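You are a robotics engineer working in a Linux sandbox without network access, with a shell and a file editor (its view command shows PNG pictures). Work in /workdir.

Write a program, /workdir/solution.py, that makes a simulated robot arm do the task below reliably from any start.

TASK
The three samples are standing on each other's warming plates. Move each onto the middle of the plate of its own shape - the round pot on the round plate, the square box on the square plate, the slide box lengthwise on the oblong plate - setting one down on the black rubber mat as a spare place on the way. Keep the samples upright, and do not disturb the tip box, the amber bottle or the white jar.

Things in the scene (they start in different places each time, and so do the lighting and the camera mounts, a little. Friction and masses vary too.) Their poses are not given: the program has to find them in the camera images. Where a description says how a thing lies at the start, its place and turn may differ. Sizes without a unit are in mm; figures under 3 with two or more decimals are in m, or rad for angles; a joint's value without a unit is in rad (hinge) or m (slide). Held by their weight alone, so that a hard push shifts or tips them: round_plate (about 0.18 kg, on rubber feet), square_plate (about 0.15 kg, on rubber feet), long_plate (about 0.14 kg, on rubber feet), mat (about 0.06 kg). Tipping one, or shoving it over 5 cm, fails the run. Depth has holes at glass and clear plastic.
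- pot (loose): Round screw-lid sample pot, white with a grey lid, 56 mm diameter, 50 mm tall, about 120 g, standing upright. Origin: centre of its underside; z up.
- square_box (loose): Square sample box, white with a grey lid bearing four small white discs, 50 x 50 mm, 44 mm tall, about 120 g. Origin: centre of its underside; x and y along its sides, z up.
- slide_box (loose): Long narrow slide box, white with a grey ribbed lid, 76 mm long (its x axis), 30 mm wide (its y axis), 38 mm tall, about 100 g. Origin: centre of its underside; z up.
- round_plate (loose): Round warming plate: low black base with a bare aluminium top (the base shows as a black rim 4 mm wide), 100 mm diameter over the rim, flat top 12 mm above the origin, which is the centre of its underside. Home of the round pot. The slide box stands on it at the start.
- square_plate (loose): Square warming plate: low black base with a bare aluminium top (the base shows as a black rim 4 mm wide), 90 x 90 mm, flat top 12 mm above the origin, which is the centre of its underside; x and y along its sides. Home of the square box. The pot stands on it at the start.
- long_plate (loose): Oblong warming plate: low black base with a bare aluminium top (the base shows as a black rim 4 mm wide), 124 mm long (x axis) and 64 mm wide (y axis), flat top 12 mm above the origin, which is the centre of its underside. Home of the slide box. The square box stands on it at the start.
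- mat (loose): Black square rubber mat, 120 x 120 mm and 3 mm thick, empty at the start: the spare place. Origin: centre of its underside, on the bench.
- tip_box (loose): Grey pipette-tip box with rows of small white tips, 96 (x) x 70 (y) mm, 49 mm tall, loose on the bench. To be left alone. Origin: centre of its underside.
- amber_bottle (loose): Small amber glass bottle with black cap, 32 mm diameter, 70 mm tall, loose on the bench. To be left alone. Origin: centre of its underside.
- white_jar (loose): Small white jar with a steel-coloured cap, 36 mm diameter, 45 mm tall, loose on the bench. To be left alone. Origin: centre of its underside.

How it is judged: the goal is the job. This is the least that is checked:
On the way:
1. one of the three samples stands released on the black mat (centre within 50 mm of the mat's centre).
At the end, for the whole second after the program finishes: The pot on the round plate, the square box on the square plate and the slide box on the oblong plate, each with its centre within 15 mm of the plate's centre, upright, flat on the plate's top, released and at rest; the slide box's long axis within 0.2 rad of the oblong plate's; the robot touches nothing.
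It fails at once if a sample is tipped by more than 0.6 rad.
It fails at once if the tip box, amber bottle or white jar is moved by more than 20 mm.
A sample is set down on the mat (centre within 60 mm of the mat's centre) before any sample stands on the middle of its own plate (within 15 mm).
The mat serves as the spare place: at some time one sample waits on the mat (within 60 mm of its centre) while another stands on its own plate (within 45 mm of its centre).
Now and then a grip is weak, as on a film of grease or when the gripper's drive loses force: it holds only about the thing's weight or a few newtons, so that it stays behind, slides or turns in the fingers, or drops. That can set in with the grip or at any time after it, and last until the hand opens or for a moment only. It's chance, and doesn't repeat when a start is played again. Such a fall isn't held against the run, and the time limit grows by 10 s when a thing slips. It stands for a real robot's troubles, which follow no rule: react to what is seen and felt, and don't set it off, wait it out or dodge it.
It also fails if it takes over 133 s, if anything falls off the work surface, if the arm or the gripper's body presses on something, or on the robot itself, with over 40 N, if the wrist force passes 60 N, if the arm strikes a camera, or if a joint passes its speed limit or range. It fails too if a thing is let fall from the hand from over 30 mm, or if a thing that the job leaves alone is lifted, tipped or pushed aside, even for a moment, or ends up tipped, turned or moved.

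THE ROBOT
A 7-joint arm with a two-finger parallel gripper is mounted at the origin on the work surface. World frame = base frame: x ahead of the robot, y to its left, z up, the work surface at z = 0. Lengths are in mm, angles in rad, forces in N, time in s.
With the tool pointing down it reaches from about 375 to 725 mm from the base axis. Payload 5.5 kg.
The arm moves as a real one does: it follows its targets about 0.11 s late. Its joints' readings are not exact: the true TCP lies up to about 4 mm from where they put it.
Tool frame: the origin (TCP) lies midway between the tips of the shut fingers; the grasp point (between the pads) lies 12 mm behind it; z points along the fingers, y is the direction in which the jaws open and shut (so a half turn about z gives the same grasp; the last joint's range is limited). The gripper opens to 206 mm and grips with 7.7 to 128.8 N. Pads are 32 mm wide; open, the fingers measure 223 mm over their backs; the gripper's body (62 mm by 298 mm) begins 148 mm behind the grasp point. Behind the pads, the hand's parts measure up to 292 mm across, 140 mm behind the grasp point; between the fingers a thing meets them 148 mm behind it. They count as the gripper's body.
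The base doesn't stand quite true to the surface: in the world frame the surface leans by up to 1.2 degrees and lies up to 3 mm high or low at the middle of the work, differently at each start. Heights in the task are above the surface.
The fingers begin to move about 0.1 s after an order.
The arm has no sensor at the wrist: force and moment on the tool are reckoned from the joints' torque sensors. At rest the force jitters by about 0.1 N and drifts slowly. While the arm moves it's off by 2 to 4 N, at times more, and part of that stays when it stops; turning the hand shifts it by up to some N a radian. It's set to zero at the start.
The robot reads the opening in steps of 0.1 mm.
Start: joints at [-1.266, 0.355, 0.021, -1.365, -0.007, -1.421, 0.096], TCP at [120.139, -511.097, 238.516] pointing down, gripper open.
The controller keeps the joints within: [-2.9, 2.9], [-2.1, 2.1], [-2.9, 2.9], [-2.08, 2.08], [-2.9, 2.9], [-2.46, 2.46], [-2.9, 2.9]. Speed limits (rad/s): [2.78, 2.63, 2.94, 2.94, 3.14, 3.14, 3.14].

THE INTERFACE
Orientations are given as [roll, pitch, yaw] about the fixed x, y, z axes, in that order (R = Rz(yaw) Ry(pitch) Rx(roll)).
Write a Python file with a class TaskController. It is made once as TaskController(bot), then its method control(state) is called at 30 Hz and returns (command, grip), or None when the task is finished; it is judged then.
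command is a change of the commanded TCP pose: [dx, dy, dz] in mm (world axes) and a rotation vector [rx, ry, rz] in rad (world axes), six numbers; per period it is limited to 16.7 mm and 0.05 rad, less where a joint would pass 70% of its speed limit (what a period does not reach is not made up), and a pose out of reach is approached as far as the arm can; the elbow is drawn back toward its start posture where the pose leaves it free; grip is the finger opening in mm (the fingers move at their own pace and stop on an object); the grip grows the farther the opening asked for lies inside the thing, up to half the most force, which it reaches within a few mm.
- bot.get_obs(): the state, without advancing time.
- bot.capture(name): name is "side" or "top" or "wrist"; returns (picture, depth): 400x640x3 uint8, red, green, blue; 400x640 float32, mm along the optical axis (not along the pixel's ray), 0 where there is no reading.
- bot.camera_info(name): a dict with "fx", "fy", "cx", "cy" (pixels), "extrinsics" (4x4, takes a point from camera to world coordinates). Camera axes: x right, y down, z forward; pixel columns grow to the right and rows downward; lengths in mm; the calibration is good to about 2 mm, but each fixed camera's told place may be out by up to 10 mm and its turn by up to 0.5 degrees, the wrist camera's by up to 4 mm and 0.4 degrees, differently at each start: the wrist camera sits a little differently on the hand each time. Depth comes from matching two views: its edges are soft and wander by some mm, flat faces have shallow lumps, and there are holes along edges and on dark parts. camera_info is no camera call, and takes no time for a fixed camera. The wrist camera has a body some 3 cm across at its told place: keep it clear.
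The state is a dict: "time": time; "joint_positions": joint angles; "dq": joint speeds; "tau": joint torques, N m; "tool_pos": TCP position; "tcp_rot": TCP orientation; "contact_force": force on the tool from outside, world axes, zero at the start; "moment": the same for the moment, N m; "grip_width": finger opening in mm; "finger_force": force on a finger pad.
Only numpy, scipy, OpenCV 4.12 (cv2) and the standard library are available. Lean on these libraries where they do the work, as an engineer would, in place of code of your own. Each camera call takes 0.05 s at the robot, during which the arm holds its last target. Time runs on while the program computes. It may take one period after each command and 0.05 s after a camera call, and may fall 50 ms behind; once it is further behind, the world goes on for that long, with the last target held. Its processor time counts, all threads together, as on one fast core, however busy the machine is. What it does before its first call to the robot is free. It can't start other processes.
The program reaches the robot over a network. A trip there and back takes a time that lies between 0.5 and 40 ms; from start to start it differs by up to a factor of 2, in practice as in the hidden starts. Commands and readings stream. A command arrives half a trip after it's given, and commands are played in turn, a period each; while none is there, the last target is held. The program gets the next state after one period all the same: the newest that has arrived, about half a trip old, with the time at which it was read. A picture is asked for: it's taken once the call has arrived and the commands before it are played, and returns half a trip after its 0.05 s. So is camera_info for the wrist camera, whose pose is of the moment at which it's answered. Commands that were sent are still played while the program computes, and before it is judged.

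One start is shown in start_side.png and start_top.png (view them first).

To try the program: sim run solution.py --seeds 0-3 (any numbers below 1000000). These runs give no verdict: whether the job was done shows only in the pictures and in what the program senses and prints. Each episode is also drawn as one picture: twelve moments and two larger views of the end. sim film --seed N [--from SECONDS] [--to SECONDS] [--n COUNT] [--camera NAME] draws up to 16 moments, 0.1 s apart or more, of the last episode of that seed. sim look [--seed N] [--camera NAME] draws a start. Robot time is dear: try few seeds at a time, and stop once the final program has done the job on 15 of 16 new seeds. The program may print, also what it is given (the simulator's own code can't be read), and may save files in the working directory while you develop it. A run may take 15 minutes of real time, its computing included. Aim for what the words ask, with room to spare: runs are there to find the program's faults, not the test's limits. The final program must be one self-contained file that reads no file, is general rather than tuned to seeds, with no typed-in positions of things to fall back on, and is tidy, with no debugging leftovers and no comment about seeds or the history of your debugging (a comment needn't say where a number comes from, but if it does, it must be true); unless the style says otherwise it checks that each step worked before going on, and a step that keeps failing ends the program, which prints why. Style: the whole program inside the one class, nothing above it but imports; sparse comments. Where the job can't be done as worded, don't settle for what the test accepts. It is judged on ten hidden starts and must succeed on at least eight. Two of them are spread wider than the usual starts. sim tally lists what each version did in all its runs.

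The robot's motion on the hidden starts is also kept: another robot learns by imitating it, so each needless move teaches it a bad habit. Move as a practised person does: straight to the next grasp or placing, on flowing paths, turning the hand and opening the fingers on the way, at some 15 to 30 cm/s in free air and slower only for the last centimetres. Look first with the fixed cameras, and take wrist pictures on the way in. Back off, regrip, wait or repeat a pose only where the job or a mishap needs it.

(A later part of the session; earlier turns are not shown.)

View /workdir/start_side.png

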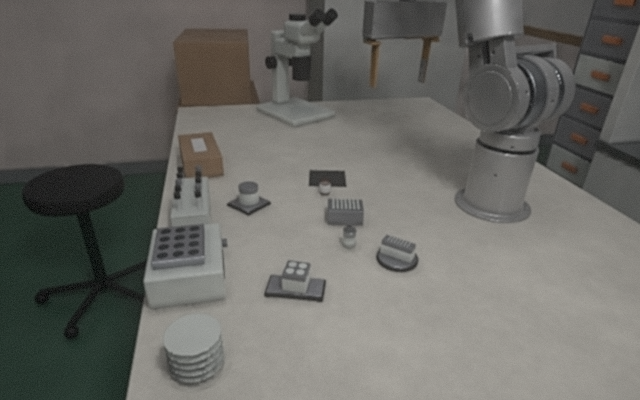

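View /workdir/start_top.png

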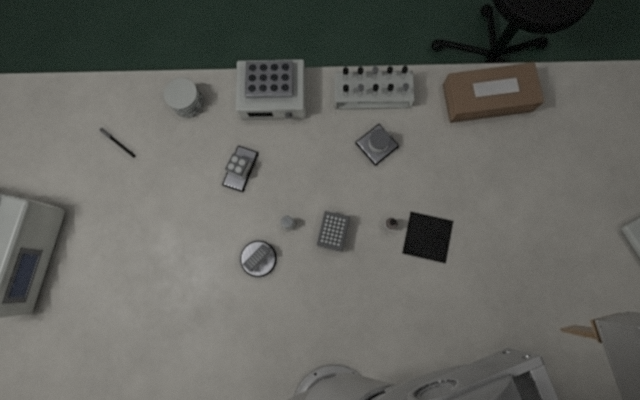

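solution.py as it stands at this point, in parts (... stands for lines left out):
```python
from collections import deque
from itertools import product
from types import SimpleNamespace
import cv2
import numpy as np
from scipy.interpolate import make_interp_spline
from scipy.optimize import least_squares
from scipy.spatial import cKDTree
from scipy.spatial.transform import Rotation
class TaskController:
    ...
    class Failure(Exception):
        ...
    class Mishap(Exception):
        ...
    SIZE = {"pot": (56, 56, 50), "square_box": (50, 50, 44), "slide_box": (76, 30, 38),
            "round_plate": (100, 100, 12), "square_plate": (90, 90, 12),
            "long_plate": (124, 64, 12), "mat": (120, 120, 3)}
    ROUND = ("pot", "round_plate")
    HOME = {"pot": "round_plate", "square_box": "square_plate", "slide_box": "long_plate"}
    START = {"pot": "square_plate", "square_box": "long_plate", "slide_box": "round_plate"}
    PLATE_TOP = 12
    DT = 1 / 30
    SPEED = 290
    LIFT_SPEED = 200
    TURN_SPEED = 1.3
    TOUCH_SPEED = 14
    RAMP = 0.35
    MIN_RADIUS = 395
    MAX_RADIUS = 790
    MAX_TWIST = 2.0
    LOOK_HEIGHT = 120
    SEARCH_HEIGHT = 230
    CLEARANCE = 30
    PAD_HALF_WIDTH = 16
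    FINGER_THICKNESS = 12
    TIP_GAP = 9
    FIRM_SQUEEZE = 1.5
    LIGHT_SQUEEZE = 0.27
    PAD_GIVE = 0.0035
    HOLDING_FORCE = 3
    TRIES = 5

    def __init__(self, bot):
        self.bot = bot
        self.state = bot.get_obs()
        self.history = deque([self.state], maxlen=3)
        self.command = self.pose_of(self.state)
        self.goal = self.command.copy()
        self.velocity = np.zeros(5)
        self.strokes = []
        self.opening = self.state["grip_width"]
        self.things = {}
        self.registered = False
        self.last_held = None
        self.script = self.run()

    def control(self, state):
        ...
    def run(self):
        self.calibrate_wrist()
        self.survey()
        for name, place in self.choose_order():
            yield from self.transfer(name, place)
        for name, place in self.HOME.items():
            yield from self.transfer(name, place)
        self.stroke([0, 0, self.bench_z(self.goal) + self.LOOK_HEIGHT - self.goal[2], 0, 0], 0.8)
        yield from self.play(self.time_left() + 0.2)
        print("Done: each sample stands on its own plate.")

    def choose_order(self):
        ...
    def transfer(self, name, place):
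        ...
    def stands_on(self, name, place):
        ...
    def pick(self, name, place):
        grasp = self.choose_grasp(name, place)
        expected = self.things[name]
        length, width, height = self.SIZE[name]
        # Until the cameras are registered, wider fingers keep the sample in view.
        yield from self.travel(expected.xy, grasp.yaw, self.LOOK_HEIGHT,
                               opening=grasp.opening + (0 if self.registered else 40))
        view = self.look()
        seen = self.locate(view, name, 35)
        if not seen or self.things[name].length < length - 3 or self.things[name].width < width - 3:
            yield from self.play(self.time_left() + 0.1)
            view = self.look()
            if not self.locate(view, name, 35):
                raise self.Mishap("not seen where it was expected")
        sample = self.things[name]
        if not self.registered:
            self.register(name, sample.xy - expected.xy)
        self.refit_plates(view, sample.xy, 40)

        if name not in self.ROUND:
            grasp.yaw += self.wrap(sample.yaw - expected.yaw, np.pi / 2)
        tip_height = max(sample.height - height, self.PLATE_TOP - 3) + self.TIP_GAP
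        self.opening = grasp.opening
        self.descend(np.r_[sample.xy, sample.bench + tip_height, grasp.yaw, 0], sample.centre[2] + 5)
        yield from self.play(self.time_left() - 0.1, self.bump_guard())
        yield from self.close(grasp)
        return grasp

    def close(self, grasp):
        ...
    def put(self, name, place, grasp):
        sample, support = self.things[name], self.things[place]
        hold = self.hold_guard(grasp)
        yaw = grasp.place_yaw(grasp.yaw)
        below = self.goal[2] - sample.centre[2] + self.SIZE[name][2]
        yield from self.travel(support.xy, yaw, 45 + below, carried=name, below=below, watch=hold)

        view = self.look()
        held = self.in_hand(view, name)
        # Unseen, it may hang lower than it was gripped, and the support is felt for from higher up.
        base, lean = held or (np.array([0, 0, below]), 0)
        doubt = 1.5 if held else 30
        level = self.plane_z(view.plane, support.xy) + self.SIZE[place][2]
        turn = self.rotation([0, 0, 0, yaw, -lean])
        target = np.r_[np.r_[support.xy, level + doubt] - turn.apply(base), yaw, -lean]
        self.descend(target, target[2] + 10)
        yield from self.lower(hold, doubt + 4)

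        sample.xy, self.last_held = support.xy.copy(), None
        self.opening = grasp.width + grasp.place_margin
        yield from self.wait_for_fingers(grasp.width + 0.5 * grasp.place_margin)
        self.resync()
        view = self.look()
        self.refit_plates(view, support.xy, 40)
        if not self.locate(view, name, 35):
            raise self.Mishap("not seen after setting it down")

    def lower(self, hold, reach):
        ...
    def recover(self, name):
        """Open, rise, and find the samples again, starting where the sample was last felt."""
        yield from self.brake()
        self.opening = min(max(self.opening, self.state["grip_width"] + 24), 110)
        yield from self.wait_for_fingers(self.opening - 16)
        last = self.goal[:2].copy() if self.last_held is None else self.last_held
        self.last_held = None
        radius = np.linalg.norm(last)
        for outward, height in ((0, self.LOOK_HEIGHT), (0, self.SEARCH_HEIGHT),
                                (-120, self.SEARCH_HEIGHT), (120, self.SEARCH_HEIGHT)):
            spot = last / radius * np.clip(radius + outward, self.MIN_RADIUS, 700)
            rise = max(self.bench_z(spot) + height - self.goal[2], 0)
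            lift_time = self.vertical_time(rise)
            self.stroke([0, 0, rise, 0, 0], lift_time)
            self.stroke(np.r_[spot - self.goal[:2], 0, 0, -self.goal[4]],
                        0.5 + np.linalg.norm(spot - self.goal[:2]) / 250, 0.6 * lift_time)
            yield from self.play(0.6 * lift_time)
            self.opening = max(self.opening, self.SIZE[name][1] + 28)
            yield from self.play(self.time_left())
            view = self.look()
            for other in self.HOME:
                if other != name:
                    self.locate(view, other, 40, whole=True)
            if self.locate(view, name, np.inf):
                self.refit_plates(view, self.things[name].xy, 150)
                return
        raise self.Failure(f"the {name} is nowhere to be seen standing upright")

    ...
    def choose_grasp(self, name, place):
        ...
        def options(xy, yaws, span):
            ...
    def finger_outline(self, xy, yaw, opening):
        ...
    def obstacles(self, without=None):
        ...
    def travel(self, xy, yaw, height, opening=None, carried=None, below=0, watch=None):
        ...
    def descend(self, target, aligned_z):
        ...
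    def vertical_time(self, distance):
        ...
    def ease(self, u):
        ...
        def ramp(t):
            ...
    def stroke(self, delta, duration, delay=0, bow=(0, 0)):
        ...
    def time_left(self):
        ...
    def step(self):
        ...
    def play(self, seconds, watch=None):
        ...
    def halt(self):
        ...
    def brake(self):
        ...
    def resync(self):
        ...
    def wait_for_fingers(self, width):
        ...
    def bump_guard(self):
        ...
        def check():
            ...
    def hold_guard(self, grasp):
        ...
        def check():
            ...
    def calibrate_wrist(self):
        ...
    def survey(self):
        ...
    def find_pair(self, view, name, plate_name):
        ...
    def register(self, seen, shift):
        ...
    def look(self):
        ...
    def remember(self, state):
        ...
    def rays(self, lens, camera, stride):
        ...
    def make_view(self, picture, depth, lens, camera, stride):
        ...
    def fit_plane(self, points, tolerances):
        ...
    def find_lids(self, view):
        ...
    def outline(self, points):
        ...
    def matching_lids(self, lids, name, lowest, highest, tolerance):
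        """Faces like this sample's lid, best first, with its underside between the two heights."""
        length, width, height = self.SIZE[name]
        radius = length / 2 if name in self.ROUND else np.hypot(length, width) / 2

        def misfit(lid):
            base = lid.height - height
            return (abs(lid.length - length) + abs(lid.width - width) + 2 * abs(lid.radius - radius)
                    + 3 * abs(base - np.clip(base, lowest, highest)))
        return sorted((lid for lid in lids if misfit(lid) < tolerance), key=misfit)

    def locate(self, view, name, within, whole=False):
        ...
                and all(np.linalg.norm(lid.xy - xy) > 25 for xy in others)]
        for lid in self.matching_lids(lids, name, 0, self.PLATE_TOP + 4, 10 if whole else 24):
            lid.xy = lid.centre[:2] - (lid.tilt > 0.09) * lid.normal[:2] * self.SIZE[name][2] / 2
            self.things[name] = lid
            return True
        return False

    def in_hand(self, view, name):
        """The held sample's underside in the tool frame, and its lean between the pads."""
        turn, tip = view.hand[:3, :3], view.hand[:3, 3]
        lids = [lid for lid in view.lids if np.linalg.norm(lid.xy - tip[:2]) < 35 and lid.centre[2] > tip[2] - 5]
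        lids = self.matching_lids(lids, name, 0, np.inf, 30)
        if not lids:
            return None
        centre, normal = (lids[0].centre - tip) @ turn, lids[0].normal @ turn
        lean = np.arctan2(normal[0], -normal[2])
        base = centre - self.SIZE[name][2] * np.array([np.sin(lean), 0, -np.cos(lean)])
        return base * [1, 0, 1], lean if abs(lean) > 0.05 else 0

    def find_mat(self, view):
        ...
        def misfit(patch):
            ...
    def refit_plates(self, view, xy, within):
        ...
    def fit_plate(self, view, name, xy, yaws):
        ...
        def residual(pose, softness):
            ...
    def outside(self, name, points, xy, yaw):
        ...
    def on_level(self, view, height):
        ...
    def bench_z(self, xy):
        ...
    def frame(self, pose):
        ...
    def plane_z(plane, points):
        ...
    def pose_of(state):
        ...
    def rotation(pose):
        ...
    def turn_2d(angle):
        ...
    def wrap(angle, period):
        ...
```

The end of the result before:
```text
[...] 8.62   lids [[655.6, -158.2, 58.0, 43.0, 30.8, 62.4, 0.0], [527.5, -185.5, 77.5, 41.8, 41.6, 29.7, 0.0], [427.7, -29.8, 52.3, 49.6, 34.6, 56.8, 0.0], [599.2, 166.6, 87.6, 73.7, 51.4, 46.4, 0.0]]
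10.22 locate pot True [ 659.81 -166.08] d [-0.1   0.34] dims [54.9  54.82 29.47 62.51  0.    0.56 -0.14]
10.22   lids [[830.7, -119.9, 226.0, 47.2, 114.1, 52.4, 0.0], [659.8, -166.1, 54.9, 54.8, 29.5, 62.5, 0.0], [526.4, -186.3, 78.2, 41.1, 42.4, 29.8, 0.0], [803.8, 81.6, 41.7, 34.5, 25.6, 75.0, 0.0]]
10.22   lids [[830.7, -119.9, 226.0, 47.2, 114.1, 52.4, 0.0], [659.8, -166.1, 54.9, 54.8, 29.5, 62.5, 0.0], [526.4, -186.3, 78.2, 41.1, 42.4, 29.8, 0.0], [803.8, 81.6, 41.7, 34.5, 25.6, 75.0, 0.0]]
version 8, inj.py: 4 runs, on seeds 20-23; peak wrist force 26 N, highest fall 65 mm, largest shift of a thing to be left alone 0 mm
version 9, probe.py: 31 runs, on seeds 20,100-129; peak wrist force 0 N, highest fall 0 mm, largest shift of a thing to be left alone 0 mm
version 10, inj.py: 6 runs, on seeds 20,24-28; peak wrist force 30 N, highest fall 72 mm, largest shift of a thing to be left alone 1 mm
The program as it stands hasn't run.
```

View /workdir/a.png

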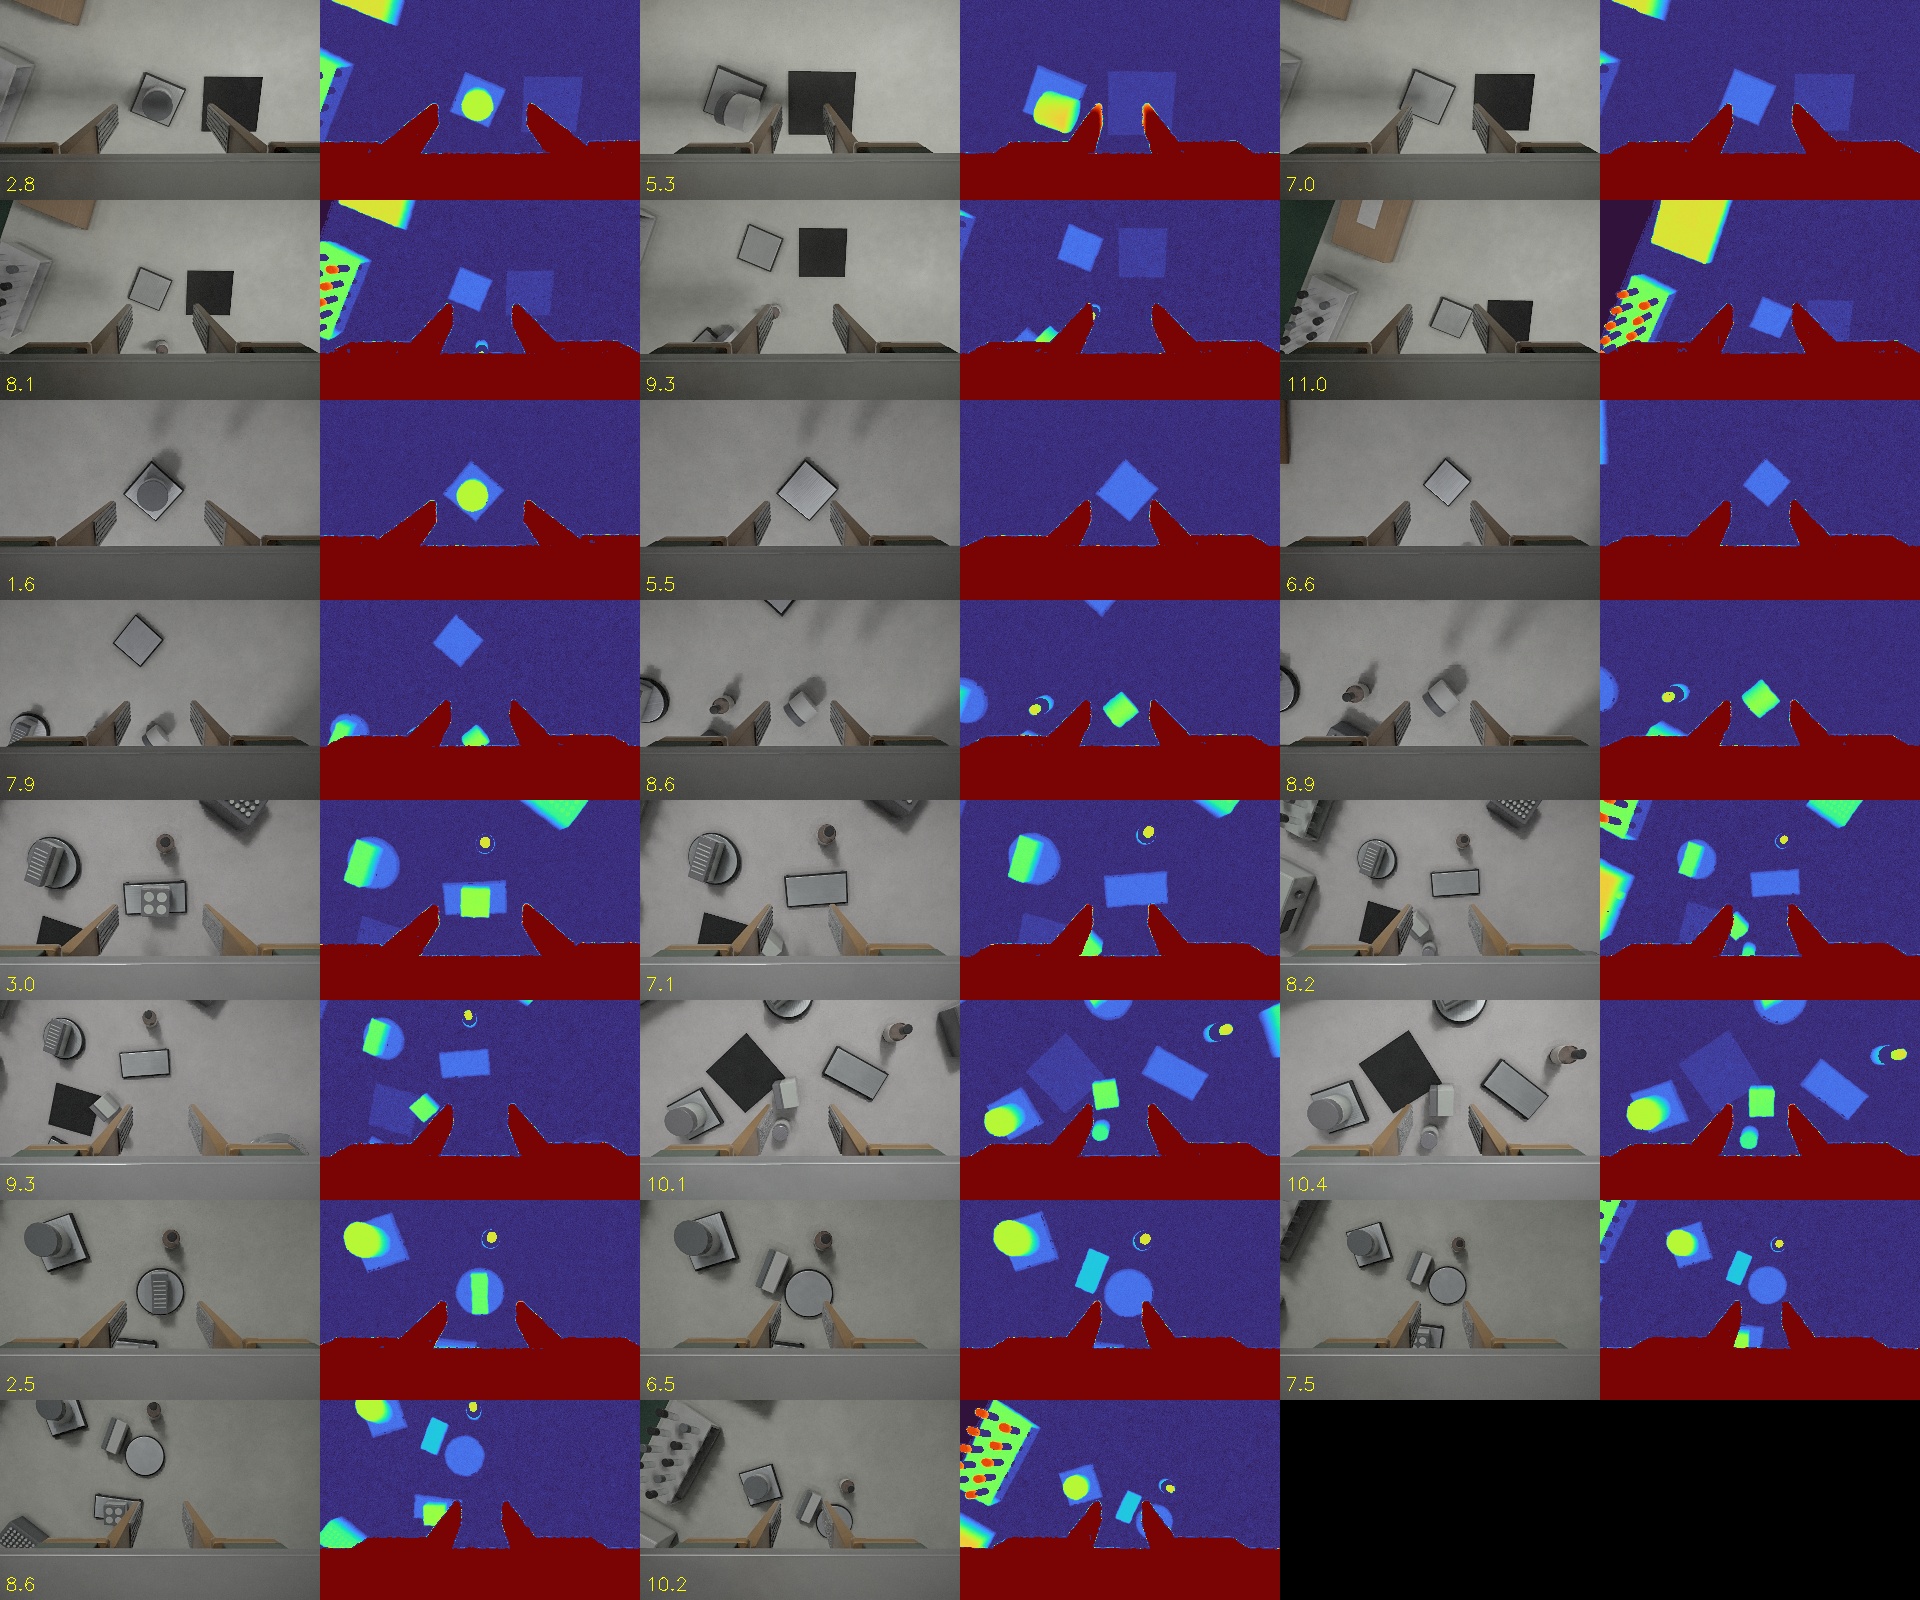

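```bash
cd /workdir; python3 - <<'E'
exec(open('ed.py').read())
rep("PAD_GIVE = 0.0035","PAD_GIVE = 0.0042")
rep("        self.last_held = None\n        self.script","        self.last_held = None\n        self.mishandled = set()\n        self.script")
rep("        length, width, height = self.SIZE[name]\n        # Until","        # Until")
rep("""        seen = self.locate(view, name, 35)
        if not seen or self.things[name].length < length - 3 or self.things[name].width < width - 3:
""","""        if not self.locate(view, name, 35) or self.undersized(name):
""")
rep("""            if not self.locate(view, name, 35):
                raise self.Mishap("not seen where it was expected")
""","""            seen = self.locate(view, name, 35)
            if name in self.mishandled and self.undersized(name):
                raise self.Failure(f"the {name} has fallen on its side")
            if not seen:
                raise self.Mishap("not seen where it was expected")
""")
rep("max(sample.height - height, self.PLATE_TOP - 3)","max(sample.height - self.SIZE[name][2], self.PLATE_TOP - 3)")
rep("    def in_hand(",'''    def undersized(self, name):
        """Whether the face last seen is too small for the lid: partly hidden, or a side."""
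        length, width, _ = self.SIZE[name]
        return self.things[name].length < length - 3.5 or self.things[name].width < width - 3.5

    def in_hand(''')
rep("        yield from self.brake()\n","        self.mishandled.add(name)\n        yield from self.brake()\n")
block("        radius = np.linalg.norm(last)","            rise = max(self.bench_z(spot)",'''        ahead = self.turn_2d(self.goal[3])[:, 0]
        for shift, height in ((0, self.LOOK_HEIGHT), (-130, self.SEARCH_HEIGHT),
                              (-260, self.SEARCH_HEIGHT), (60, self.SEARCH_HEIGHT)):
            spot = last + shift * ahead
            spot *= np.clip(np.linalg.norm(spot), self.MIN_RADIUS, 700) / np.linalg.norm(spot)
''')
rep("""                self.refit_plates(view, self.things[name].xy, 150)
""","""                if np.linalg.norm(self.things[name].xy) < self.MIN_RADIUS - 50:
                    raise self.Failure(f"the {name} has come to rest out of reach")
                self.refit_plates(view, self.things[name].xy, 150)
""")
rep("""        self.bot = bot
""","""        self.bot = bot
""")
rep("""        for name, place in self.HOME.items():
            yield""","""        # Put right any sample that a mishap has knocked off its place.
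        for name, place in self.HOME.items():
            yield""")
save()
E
cat solution.py; awk 'length>120' solution.py
```

```text
from collections import deque
from itertools import product
from types import SimpleNamespace

import cv2
import numpy as np
from scipy.interpolate import make_interp_spline
from scipy.optimize import least_squares
from scipy.spatial import cKDTree
from scipy.spatial.transform import Rotation


class TaskController:
    """Moves three samples to their own warming plates, using the mat as the spare place.

    Hand poses are [x, y, z, yaw, pitch]. Motion is a sum of overlapping smooth strokes.
    """

    class Failure(Exception):
        """The job cannot go on."""

    class Mishap(Exception):
        """A step went wrong and can be tried again."""

    # Length, width, height.
    SIZE = {"pot": (56, 56, 50), "square_box": (50, 50, 44), "slide_box": (76, 30, 38),
            "round_plate": (100, 100, 12), "square_plate": (90, 90, 12),
            "long_plate": (124, 64, 12), "mat": (120, 120, 3)}
    ROUND = ("pot", "round_plate")
    HOME = {"pot": "round_plate", "square_box": "square_plate", "slide_box": "long_plate"}
    START = {"pot": "square_plate", "square_box": "long_plate", "slide_box": "round_plate"}
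    PLATE_TOP = 12

    DT = 1 / 30
    SPEED = 290
    LIFT_SPEED = 200
    TURN_SPEED = 1.3
    TOUCH_SPEED = 14
    RAMP = 0.35
    MIN_RADIUS = 395
    MAX_RADIUS = 790
    MAX_TWIST = 2.0
    LOOK_HEIGHT = 120
    SEARCH_HEIGHT = 230
    CLEARANCE = 30
    PAD_HALF_WIDTH = 16
    FINGER_THICKNESS = 12
    TIP_GAP = 9
    FIRM_SQUEEZE = 1.5
    LIGHT_SQUEEZE = 0.27
    PAD_GIVE = 0.0042
    HOLDING_FORCE = 3
    TRIES = 5

    def __init__(self, bot):
        self.bot = bot
        self.state = bot.get_obs()
        self.history = deque([self.state], maxlen=3)
        self.command = self.pose_of(self.state)
        self.goal = self.command.copy()
        self.velocity = np.zeros(5)
        self.strokes = []
        self.opening = self.state["grip_width"]
        self.things = {}
        self.registered = False
        self.last_held = None
        self.mishandled = set()
        self.script = self.run()

    def control(self, state):
        self.state = state
        self.remember(state)
        try:
            return next(self.script, None)
        except self.Failure as reason:
            print(f"Stopped: {reason}")
            return None

    # ---- The job ----

    def run(self):
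        self.calibrate_wrist()
        self.survey()
        for name, place in self.choose_order():
            yield from self.transfer(name, place)
        # Put right any sample that a mishap has knocked off its place.
        for name, place in self.HOME.items():
            yield from self.transfer(name, place)
        self.stroke([0, 0, self.bench_z(self.goal) + self.LOOK_HEIGHT - self.goal[2], 0, 0], 0.8)
        yield from self.play(self.time_left() + 0.2)
        print("Done: each sample stands on its own plate.")

    def choose_order(self):
        """Of the three ways round the cycle, take the shortest."""
        owner = {plate: name for name, plate in self.HOME.items()}
        plans = []
        for first in self.HOME:
            second = owner[self.START[first]]
            third = owner[self.START[second]]
            stops = [first, "mat", second, self.HOME[second], third, self.HOME[third], "mat", self.HOME[first]]
            route = np.array([self.goal[:2]] + [self.things[stop].xy for stop in stops])
            steps = [(first, "mat")] + [(name, self.HOME[name]) for name in (second, third, first)]
            plans.append((np.linalg.norm(np.diff(route, axis=0), axis=1).sum(), steps))
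        return min(plans)[1]

    def transfer(self, name, place):
        tries, trouble = 0, None
        while not self.stands_on(name, place):
            if tries == self.TRIES:
                raise self.Failure(f"could not put the {name} on the {place}: {trouble}")
            tries += 1
            try:
                grasp = yield from self.pick(name, place)
                yield from self.put(name, place, grasp)
                trouble = "it does not stand flat on the middle"
            except self.Mishap as mishap:
                trouble = mishap
                print(f"{self.state['time']:.1f} s, {name}: {mishap}")
                yield from self.recover(name)

    def stands_on(self, name, place):
        sample, support = self.things[name], self.things[place]
        rest_height = self.SIZE[place][2] + self.SIZE[name][2]
        askew = place == "long_plate" and abs(self.wrap(sample.yaw - support.yaw, np.pi)) > 0.1
        return (np.linalg.norm(sample.xy - support.xy) < (25 if place == "mat" else 8)
                and abs(sample.height - rest_height) < 4 and sample.tilt < 0.09 and not askew)

    def pick(self, name, place):
        grasp = self.choose_grasp(name, place)
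        expected = self.things[name]
        # Until the cameras are registered, wider fingers keep the sample in view.
        yield from self.travel(expected.xy, grasp.yaw, self.LOOK_HEIGHT,
                               opening=grasp.opening + (0 if self.registered else 40))
        view = self.look()
        if not self.locate(view, name, 35) or self.undersized(name):
            yield from self.play(self.time_left() + 0.1)
            view = self.look()
            seen = self.locate(view, name, 35)
            if name in self.mishandled and self.undersized(name):
                raise self.Failure(f"the {name} has fallen on its side")
            if not seen:
                raise self.Mishap("not seen where it was expected")
        sample = self.things[name]
        if not self.registered:
            self.register(name, sample.xy - expected.xy)
        self.refit_plates(view, sample.xy, 40)

        if name not in self.ROUND:
            grasp.yaw += self.wrap(sample.yaw - expected.yaw, np.pi / 2)
        tip_height = max(sample.height - self.SIZE[name][2], self.PLATE_TOP - 3) + self.TIP_GAP
        self.opening = grasp.opening
        self.descend(np.r_[sample.xy, sample.bench + tip_height, grasp.yaw, 0], sample.centre[2] + 5)
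        yield from self.play(self.time_left() - 0.1, self.bump_guard())
        yield from self.close(grasp)
        return grasp

    def close(self, grasp):
        """Grip lightly: a firm grip would wedge the sample against its support."""
        self.opening = grasp.width - self.LIGHT_SQUEEZE
        for _ in range(30):
            yield self.step()
            width, force = self.state["grip_width"], self.state["finger_force"]
            self.opening = min(self.opening, width - self.LIGHT_SQUEEZE)
            if force > 7 and abs(width - grasp.width) < 4:
                grasp.width = width
                self.resync()
                return
        raise self.Mishap("no grip is felt")

    def put(self, name, place, grasp):
        sample, support = self.things[name], self.things[place]
        hold = self.hold_guard(grasp)
        yaw = grasp.place_yaw(grasp.yaw)
        below = self.goal[2] - sample.centre[2] + self.SIZE[name][2]
        yield from self.travel(support.xy, yaw, 45 + below, carried=name, below=below, watch=hold)

        view = self.look()
        held = self.in_hand(view, name)
        # Unseen, it may hang lower than it was gripped, and the support is felt for from higher up.
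        base, lean = held or (np.array([0, 0, below]), 0)
        doubt = 1.5 if held else 30
        level = self.plane_z(view.plane, support.xy) + self.SIZE[place][2]
        turn = self.rotation([0, 0, 0, yaw, -lean])
        target = np.r_[np.r_[support.xy, level + doubt] - turn.apply(base), yaw, -lean]
        self.descend(target, target[2] + 10)
        yield from self.lower(hold, doubt + 4)

        sample.xy, self.last_held = support.xy.copy(), None
        self.opening = grasp.width + grasp.place_margin
        yield from self.wait_for_fingers(grasp.width + 0.5 * grasp.place_margin)
        self.resync()
        view = self.look()
        self.refit_plates(view, support.xy, 40)
        if not self.locate(view, name, 35):
            raise self.Mishap("not seen after setting it down")

    def lower(self, hold, reach):
        """Finish the descent and creep on until the support is felt."""
        forces = deque([self.state["contact_force"][2]], maxlen=7)
        floor = self.goal[2] - reach
        landing = False
        while self.goal[2] > floor:
            if self.time_left() < 0.06:
                self.stroke([0, 0, -self.TOUCH_SPEED * self.DT, 0, 0], self.DT)
            # A light grip gives way when the sample lands, which caps the force.
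            grip = self.state["finger_force"]
            if not landing and self.command[2] < floor + 36 and grip > self.HOLDING_FORCE:
                self.opening = self.state["grip_width"] + grip * self.PAD_GIVE - self.LIGHT_SQUEEZE
                landing = True
            yield self.step()
            if not landing:
                hold()
            force = self.state["contact_force"][2]
            if force - np.median(forces) > (3 if self.time_left() == 0 else 7):
                self.halt()
                return
            forces.append(force)

    def recover(self, name):
        """Open, rise, and find the samples again, starting where the sample was last felt."""
        self.mishandled.add(name)
        yield from self.brake()
        self.opening = min(max(self.opening, self.state["grip_width"] + 24), 110)
        yield from self.wait_for_fingers(self.opening - 16)
        last = self.goal[:2].copy() if self.last_held is None else self.last_held
        self.last_held = None
        ahead = self.turn_2d(self.goal[3])[:, 0]
        for shift, height in ((0, self.LOOK_HEIGHT), (-130, self.SEARCH_HEIGHT),
                              (-260, self.SEARCH_HEIGHT), (60, self.SEARCH_HEIGHT)):
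            spot = last + shift * ahead
            spot *= np.clip(np.linalg.norm(spot), self.MIN_RADIUS, 700) / np.linalg.norm(spot)
            rise = max(self.bench_z(spot) + height - self.goal[2], 0)
            lift_time = self.vertical_time(rise)
            self.stroke([0, 0, rise, 0, 0], lift_time)
            self.stroke(np.r_[spot - self.goal[:2], 0, 0, -self.goal[4]],
                        0.5 + np.linalg.norm(spot - self.goal[:2]) / 250, 0.6 * lift_time)
            yield from self.play(0.6 * lift_time)
            self.opening = max(self.opening, self.SIZE[name][1] + 28)
            yield from self.play(self.time_left())
            view = self.look()
            for other in self.HOME:
                if other != name:
                    self.locate(view, other, 40, whole=True)
            if self.locate(view, name, np.inf):
                if np.linalg.norm(self.things[name].xy) < self.MIN_RADIUS - 50:
                    raise self.Failure(f"the {name} has come to rest out of reach")
                self.refit_plates(view, self.things[name].xy, 150)
                return
        raise self.Failure(f"the {name} is nowhere to be seen standing upright")

    # ---- Grasp choice ----

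    def choose_grasp(self, name, place):
        """Choose the hand's yaw at both ends: little turning, and room for the fingers."""
        sample, support = self.things[name], self.things[place]
        length, width, _ = self.SIZE[name]
        obstacles = self.obstacles(name)
        tree = cKDTree(obstacles[obstacles[:, 2] > self.PLATE_TOP + 5, :2])
        quarters = np.arange(-6, 7)
        any_turn = np.arange(-12, 13) * np.pi / 12

        def options(xy, yaws, span):
            for yaw, margin in product(yaws, (28, 14)):
                twist = abs(yaw - np.arctan2(xy[1], xy[0]))
                if twist < self.MAX_TWIST:
                    room = tree.query(self.finger_outline(xy, yaw, span + margin))[0].min()
                    yield 0.15 * max(0, 24 - room) + 0.15 * twist ** 2 + 1.2 * (margin < 28), yaw, margin

        if name in self.ROUND:
            holds = [(yaw, width, 0) for yaw in self.goal[3] + any_turn]
        else:
            holds = [(sample.yaw + k * np.pi / 2, length if k % 2 else width, k % 2) for k in quarters]
        free = name in self.ROUND or place == "mat"
        period = np.pi / 2 if length == width else np.pi
        choices = []
        for hold_yaw, span, across in holds:
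            picks = list(options(sample.xy, [hold_yaw], span))
            if not picks:
                continue
            ends = hold_yaw + any_turn if free else support.yaw + across * np.pi / 2 + quarters * period
            cost, yaw, margin = min(picks)
            end_cost, end_yaw, end_margin = min((c + abs(y - yaw), y, m) for c, y, m in options(support.xy, ends, span))
            cost += end_cost + abs(yaw - self.goal[3]) + 5 * (span > width)
            choices.append((cost, yaw, span, margin, end_yaw, end_margin))
        _, yaw, span, margin, end_yaw, end_margin = min(choices)
        return SimpleNamespace(
            yaw=yaw, width=span, opening=span + margin, place_margin=min(end_margin, 22),
            place_yaw=lambda now: end_yaw + now - yaw if free else end_yaw)

    def finger_outline(self, xy, yaw, opening):
        along = np.linspace(-1, 1, 5) * self.PAD_HALF_WIDTH
        across = [side * (opening / 2 + t) for side in (-1, 1) for t in (0, self.FINGER_THICKNESS)]
        return xy + np.array(list(product(along, across))) @ self.turn_2d(yaw).T

    def obstacles(self, without=None):
        """Points [x, y, height] on everything that stands on the bench."""
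        points = [self.clutter]
        for name in self.HOME:
            if name != without:
                sample = self.things[name]
                grid = np.array(list(product(*(np.linspace(-s / 2, s / 2, 9) for s in self.SIZE[name][:2]))))
                points.append(np.c_[sample.xy + grid @ self.turn_2d(sample.yaw).T, np.full(len(grid), sample.height)])
        return np.vstack(points)

    # ---- Motion ----

    def travel(self, xy, yaw, height, opening=None, carried=None, below=0, watch=None):
        """Rise and cross to above xy in one arc; returns as the crossing dies away."""
        start = self.goal.copy()
        delta = np.r_[xy - start[:2], 0, yaw - start[3], -start[4]]
        distance = np.linalg.norm(delta[:2])
        swing = np.arctan2(xy[1], xy[0]) - np.arctan2(start[1], start[0])
        duration = max(0.5 + distance / 400, max(distance / self.SPEED, abs(delta[3]) / self.TURN_SPEED,
                                                 abs(delta[3] - swing) / 1.8) / (1 - self.RAMP))
        times = np.linspace(0, 1, 41)
        share = self.ease(times)[:, None]
        middle = (start[:2] + xy) / 2
        for bulge in range(0, 250, 10):
            bow = bulge * middle / np.linalg.norm(middle)
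            path = start[:2] + share * delta[:2] + 4 * share * (1 - share) * bow
            radii = np.linalg.norm(path, axis=1)
            if radii.min() >= min(self.MIN_RADIUS, radii[0], radii[-1]) - 1:
                break
        duration *= 1 + (2 * bulge / max(distance, 1)) ** 2

        obstacles = self.obstacles(carried)
        near = cKDTree(obstacles[:, :2]).query_ball_point(path, 72)
< truncated lines 328-440 >
....last_held = self.state["tool_pos"][:2]
                if self.state["tool_pos"][2] > airborne:
                    self.opening = min(self.opening, grasp.width - self.FIRM_SQUEEZE)
            elif self.state["grip_width"] < grasp.width - 4:
                raise self.Mishap("slipped out of the fingers")
            else:
                self.opening = grasp.width - 10
        return check

    # ---- Seeing ----

    def calibrate_wrist(self):
        """Find the camera's place on the hand, corrected by where it sees the fingers."""
        _, depth = self.bot.capture("wrist")
        self.lens = self.bot.camera_info("wrist")
        self.mount = np.linalg.inv(self.frame(self.pose_of(self.bot.get_obs()))) @ self.lens["extrinsics"]
        points = self.rays(self.lens, self.mount, 1) * depth[..., None] + self.mount[:3, 3]
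        points = points[(depth > 0) & (points[..., 2] > -50) & (points[..., 2] < -10)]
        errors = []
        for side in (-1, 1):
            finger = points[np.abs(side * points[:, 1] - self.opening / 2) < 15]
            if len(finger) < 200:
                raise self.Failure("the wrist camera does not see the fingers")
            pad = finger[np.abs(finger[:, 0]) < 9]
            errors.append([np.percentile(finger[:, 0], 95) - self.PAD_HALF_WIDTH, np.median(pad[:, 1])])
        self.mount[:2, 3] -= np.mean(errors, axis=0)

    def survey(self):
        """Find everything with the top camera."""
        lens = self.bot.camera_info("top")
        for _ in range(3):
            pictures, depths = zip(*(self.bot.capture("top") for _ in range(3)))
            view = self.make_view(pictures[-1], np.median(depths, axis=0), lens, lens["extrinsics"], 1)
            found = {"mat": self.find_mat(view)}
            for name, plate in self.START.items():
                found[name], found[plate] = self.find_pair(view, name, plate)
            missing = [name for name, thing in found.items() if thing is None]
            if not missing:
                break
        else:
            raise self.Failure(f"the top camera does not show: {', '.join(missing)}")
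        self.things, self.bench = found, view.plane
        arm = cv2.dilate(np.uint8(view.height > 170), np.ones((11, 11), np.uint8)) > 0
        points = np.dstack([view.points[..., :2], view.height])[(view.height > 18) & view.in_reach & ~arm]
        for name in self.HOME:
            points = points[self.outside(name, points[:, :2], found[name].xy, found[name].yaw) > 10]
        self.clutter = points

    def find_pair(self, view, name, plate_name):
        """A sample's lid with the plate it starts on beneath it."""
        lids = [lid for lid in view.lids if np.linalg.norm(lid.xy) < self.MAX_RADIUS]
        for lid in self.matching_lids(lids, name, self.PLATE_TOP, self.PLATE_TOP, 36):
            plate = self.fit_plate(view, plate_name, lid.xy, np.arange(12) * np.pi / 12)
            if plate:
                return lid, plate
        return None, None

    def register(self, seen, shift):
        """Carry the top camera's findings over into the arm's own frame."""
        for name, thing in self.things.items():
            if name != seen:
                thing.xy = thing.xy + shift
        self.clutter[:, :2] += shift
        self.bench[2] += self.things[seen].bench - self.bench_z(self.things[seen].xy)
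        self.registered = True

    def look(self):
        """Take a wrist picture; the hand's pose is interpolated to the moment of exposure."""
        picture, depth = self.bot.capture("wrist")
        after = self.bot.get_obs()
        self.remember(after)
        times = [s["time"] for s in self.history]
        track = make_interp_spline(times, [self.pose_of(s) for s in self.history], k=len(times) - 1)
        hand = self.frame(track(after["time"] - 0.05))
        view = self.make_view(picture, depth, self.lens, hand @ self.mount, 2)
        view.hand = hand
        return view

    def remember(self, state):
        if state["time"] > self.history[-1]["time"] + 0.02:
            self.history.append(state)

    def rays(self, lens, camera, stride):
        u = (np.arange(0, 640, stride, dtype=np.float32) - lens["cx"]) / lens["fx"]
        v = (np.arange(0, 400, stride, dtype=np.float32) - lens["cy"]) / lens["fy"]
        return cv2.transform(np.dstack([*np.meshgrid(u, v), np.ones((len(v), len(u)))]).astype(np.float32),
                             camera[:3, :3])

    def make_view(self, picture, depth, lens, camera, stride):
        depth = np.where(depth > 0, depth, cv2.medianBlur(depth, 3))[::stride, ::stride]
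        rays, eye = self.rays(lens, camera, stride), camera[:3, 3].astype(np.float32)
        points = rays * depth[..., None] + eye
        radius = np.hypot(points[..., 0], points[..., 1])
        in_reach = (depth > 0) & (radius > 250) & (radius < 850)
        low = points[::3, ::3][(in_reach & (np.abs(points[..., 2]) < 40))[::3, ::3]]
        if len(low) < 200:
            raise self.Failure("the bench is not in view")
        plane = self.fit_plane(low, (25, 10, 5, 3, 2.5, 2))
        height = np.where(depth > 0, points[..., 2] - self.plane_z(plane, points), np.nan)
        view = SimpleNamespace(picture=picture[::stride, ::stride], rays=rays, eye=eye, points=points,
                               focal=lens["fx"], plane=plane, height=height, in_reach=in_reach)
        view.lids = self.find_lids(view)
        return view

    def fit_plane(self, points, tolerances):
        design = np.c_[points[:, :2], np.ones(len(points))]
        plane = np.array([0, 0, np.median(points[:, 2])])
        for tolerance in tolerances:
            near = np.abs(design @ plane - points[:, 2]) < tolerance
            plane = np.linalg.lstsq(design[near], points[near, 2], rcond=None)[0]
        return plane

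    def find_lids(self, view):
        """Measure every raised face that looks upward."""
        smooth = cv2.GaussianBlur(view.points, (3, 3), 0)
        normals = np.cross(cv2.Sobel(smooth, -1, 0, 1), cv2.Sobel(smooth, -1, 1, 0))
        upward = normals[..., 2] ** 2 > 0.55 * (normals ** 2).sum(axis=2)
        faces = np.uint8(upward & view.in_reach & (view.height > 24) & (view.height < 200))
        count, labels, stats, _ = cv2.connectedComponentsWithStats(faces, connectivity=4)
        lids = []
        for i in range(1, count):
            x, y, w, h, area = stats[i]
            if not 50 < area < 4000:
                continue
            window = np.s_[max(y - 5, 0):y + h + 5, max(x - 5, 0):x + w + 5]
            points, core = view.points[window], labels[window] == i
            plane = self.fit_plane(points[core], (40, 5, 3))
            face = cv2.dilate(np.uint8(core), np.ones((7, 7), np.uint8)) > 0
            face &= np.abs(points[..., 2] - self.plane_z(plane, points)) < 4
            face = cv2.morphologyEx(np.uint8(face), cv2.MORPH_OPEN, np.ones((3, 3), np.uint8)) > 0
            if face.sum() < 50:
                continue
            lid = self.outline(points[face][:, :2])
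            lid.centre = np.r_[lid.xy, self.plane_z(plane, lid.xy)]
            # Soft depth edges eat about a pixel and a half of each side.
            eaten = 1.5 * np.linalg.norm(lid.centre - view.eye) / view.focal
            lid.length, lid.width, lid.radius = lid.length + 2 * eaten, lid.width + 2 * eaten, lid.radius + 1.4 * eaten
            lid.normal = np.r_[-plane[:2], 1] / np.linalg.norm(np.r_[plane[:2], 1])
            lid.tilt = np.arctan(np.linalg.norm(plane[:2] - view.plane[:2]))
            lid.bench = self.plane_z(view.plane, lid.xy)
            lid.height = lid.centre[2] - lid.bench
            lids.append(lid)
        return lids

    def outline(self, points):
        points = np.ascontiguousarray(points, np.float32)
        centre, (a, b), angle = cv2.minAreaRect(points)
        return SimpleNamespace(xy=np.array(centre), yaw=self.wrap(np.radians(angle + 90 * (a < b)), np.pi),
                               length=max(a, b), width=min(a, b), radius=cv2.minEnclosingCircle(points)[1])

    def matching_lids(self, lids, name, lowest, highest, tolerance):
        """Faces like this sample's lid, best first, with its underside between the two heights."""
        length, width, height = self.SIZE[name]
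        radius = length / 2 if name in self.ROUND else np.hypot(length, width) / 2

        def misfit(lid):
            base = lid.height - height
            return (abs(lid.length - length) + abs(lid.width - width) + 2 * abs(lid.radius - radius)
                    + 3 * abs(base - np.clip(base, lowest, highest)))
        return sorted((lid for lid in lids if misfit(lid) < tolerance), key=misfit)

    def locate(self, view, name, within, whole=False):
        others = [self.things[other].xy for other in self.HOME if other != name]
        lids = [lid for lid in view.lids if np.linalg.norm(lid.xy - self.things[name].xy) < within
                and all(np.linalg.norm(lid.xy - xy) > 25 for xy in others)]
        for lid in self.matching_lids(lids, name, 0, self.PLATE_TOP + 4, 10 if whole else 24):
            lid.xy = lid.centre[:2] - (lid.tilt > 0.09) * lid.normal[:2] * self.SIZE[name][2] / 2
            self.things[name] = lid
            return True
        return False

    def undersized(self, name):
        """Whether the face last seen is too small for the lid: partly hidden, or a side."""
        length, width, _ = self.SIZE[name]
        return self.things[name].length < length - 3.5 or self.things[name].width < width - 3.5

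    def in_hand(self, view, name):
        """The held sample's underside in the tool frame, and its lean between the pads."""
        turn, tip = view.hand[:3, :3], view.hand[:3, 3]
        lids = [lid for lid in view.lids if np.linalg.norm(lid.xy - tip[:2]) < 35 and lid.centre[2] > tip[2] - 5]
        lids = self.matching_lids(lids, name, 0, np.inf, 30)
        if not lids:
            return None
        centre, normal = (lids[0].centre - tip) @ turn, lids[0].normal @ turn
        lean = np.arctan2(normal[0], -normal[2])
        base = centre - self.SIZE[name][2] * np.array([np.sin(lean), 0, -np.cos(lean)])
        return base * [1, 0, 1], lean if abs(lean) > 0.05 else 0

    def find_mat(self, view):
        """The flat square that is darker than its surroundings or, under glare, just higher."""
        grey = cv2.medianBlur(cv2.cvtColor(view.picture, cv2.COLOR_RGB2GRAY), 3)
        shade = grey / (cv2.morphologyEx(grey, cv2.MORPH_CLOSE, np.ones((71, 71), np.uint8)) + 1.0)
        relief = cv2.blur(np.nan_to_num(view.height, nan=3).clip(-3, 6), (7, 7))
        spots = self.on_level(view, self.SIZE["mat"][2])
        flat = ~(np.abs(view.height) > 9) & (np.abs(np.linalg.norm(spots, axis=2) - 550) < 300)
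        side = self.SIZE["mat"][0]

        def misfit(patch):
            return abs(patch.length - side) + abs(patch.width - side) + abs(patch.radius * np.sqrt(2) - side)
        for masks in ([shade < k for k in (0.4, 0.5, 0.6, 0.7, 0.8)], [relief > k for k in (1.2, 1.6, 2, 2.4)]):
            patches = []
            for mask in masks:
                solid = cv2.morphologyEx(np.uint8(mask & flat), cv2.MORPH_OPEN, np.ones((7, 7), np.uint8))
                for contour in cv2.findContours(solid, cv2.RETR_EXTERNAL, cv2.CHAIN_APPROX_SIMPLE)[0]:
                    edge = spots[contour[:, 0, 1], contour[:, 0, 0]].astype(np.float32)
                    if cv2.contourArea(edge) > 0.75 * side ** 2:
                        patches.append(self.outline(edge))
            best = min(patches, key=misfit, default=None)
            if best and misfit(best) < 30:
                return best
        return None

    def refit_plates(self, view, xy, within):
        for name in self.HOME.values():
            plate = self.things[name]
            if np.linalg.norm(plate.xy - xy) < within:
                self.things[name] = self.fit_plate(view, name, plate.xy, [plate.yaw]) or plate

    def fit_plate(self, view, name, xy, yaws):
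        """Fit the plate's outline to the pixels that nothing taller hides."""
        spots = self.on_level(view, self.PLATE_TOP)
        hidden = cv2.dilate(np.uint8(~(view.height < self.PLATE_TOP + 6)), np.ones((3, 3), np.uint8)) > 0
        use = ~hidden & (np.hypot(spots[..., 0] - xy[0], spots[..., 1] - xy[1]) < np.hypot(*self.SIZE[name][:2]) / 2 + 15)
        spots, raised = spots[use].astype(float), np.clip((view.height[use] - 3) / 7, 0, 1)
        if raised.sum() < 80:
            return None

        def residual(pose, softness):
            inside = 0.5 - 0.5 * np.tanh(self.outside(name, spots, pose[:2], pose[2]) / softness)
            return np.r_[inside - raised, (pose[:2] - xy) * 0.02]
        pose = min((np.r_[xy, yaw] for yaw in yaws), key=lambda p: np.square(residual(p, 4)).sum())
        for softness in (5, 2):
            near = np.abs(self.outside(name, spots, pose[:2], pose[2])) < 5 * softness
            spots, raised = spots[near], raised[near]
            pose = least_squares(residual, pose, args=(softness,), x_scale=[1, 1, 0.02], ftol=1e-3, max_nfev=10).x
        if np.mean(np.abs(residual(pose, 2)) > 0.6) > 0.12:
            return None
        return SimpleNamespace(xy=pose[:2], yaw=pose[2])

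    # ---- Geometry ----

    def outside(self, name, points, xy, yaw):
        """Signed distance of points from a thing's outline."""
        half = np.array(self.SIZE[name][:2]) / 2
        if name in self.ROUND:
            return np.linalg.norm(points - xy, axis=1) - half[0]
        excess = np.abs((points - xy) @ self.turn_2d(yaw)) - half
        return np.maximum(excess[:, 0], excess[:, 1])

    def on_level(self, view, height):
        """Where each pixel's ray meets the level at this height above the bench."""
        rate = view.rays[..., 2] - view.rays[..., 0] * view.plane[0] - view.rays[..., 1] * view.plane[1]
        reach = (self.plane_z(view.plane, view.eye) + height - view.eye[2]) / rate
        return view.eye[:2] + view.rays[..., :2] * reach[..., None]

    def bench_z(self, xy):
        return self.plane_z(self.bench, xy)

    def frame(self, pose):
        frame = np.eye(4)
        frame[:3, :3], frame[:3, 3] = self.rotation(pose).as_matrix(), pose[:3]
        return frame

    @staticmethod
    def plane_z(plane, points):
        return plane[0] * points[..., 0] + plane[1] * points[..., 1] + plane[2]

    @staticmethod
    def pose_of(state):
        return np.r_[state["tool_pos"], state["tcp_rot"][2], state["tcp_rot"][1]]

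    @staticmethod
    def rotation(pose):
        return Rotation.from_euler("xyz", [np.pi, pose[4], pose[3]])

    @staticmethod
    def turn_2d(angle):
        return np.array([[np.cos(angle), -np.sin(angle)], [np.sin(angle), np.cos(angle)]])

    @staticmethod
    def wrap(angle, period):
        return (angle + period / 2) % period - period / 2
        use = ~hidden & (np.hypot(spots[..., 0] - xy[0], spots[..., 1] - xy[1]) < np.hypot(*self.SIZE[name][:2]) / 2 + 15)
```

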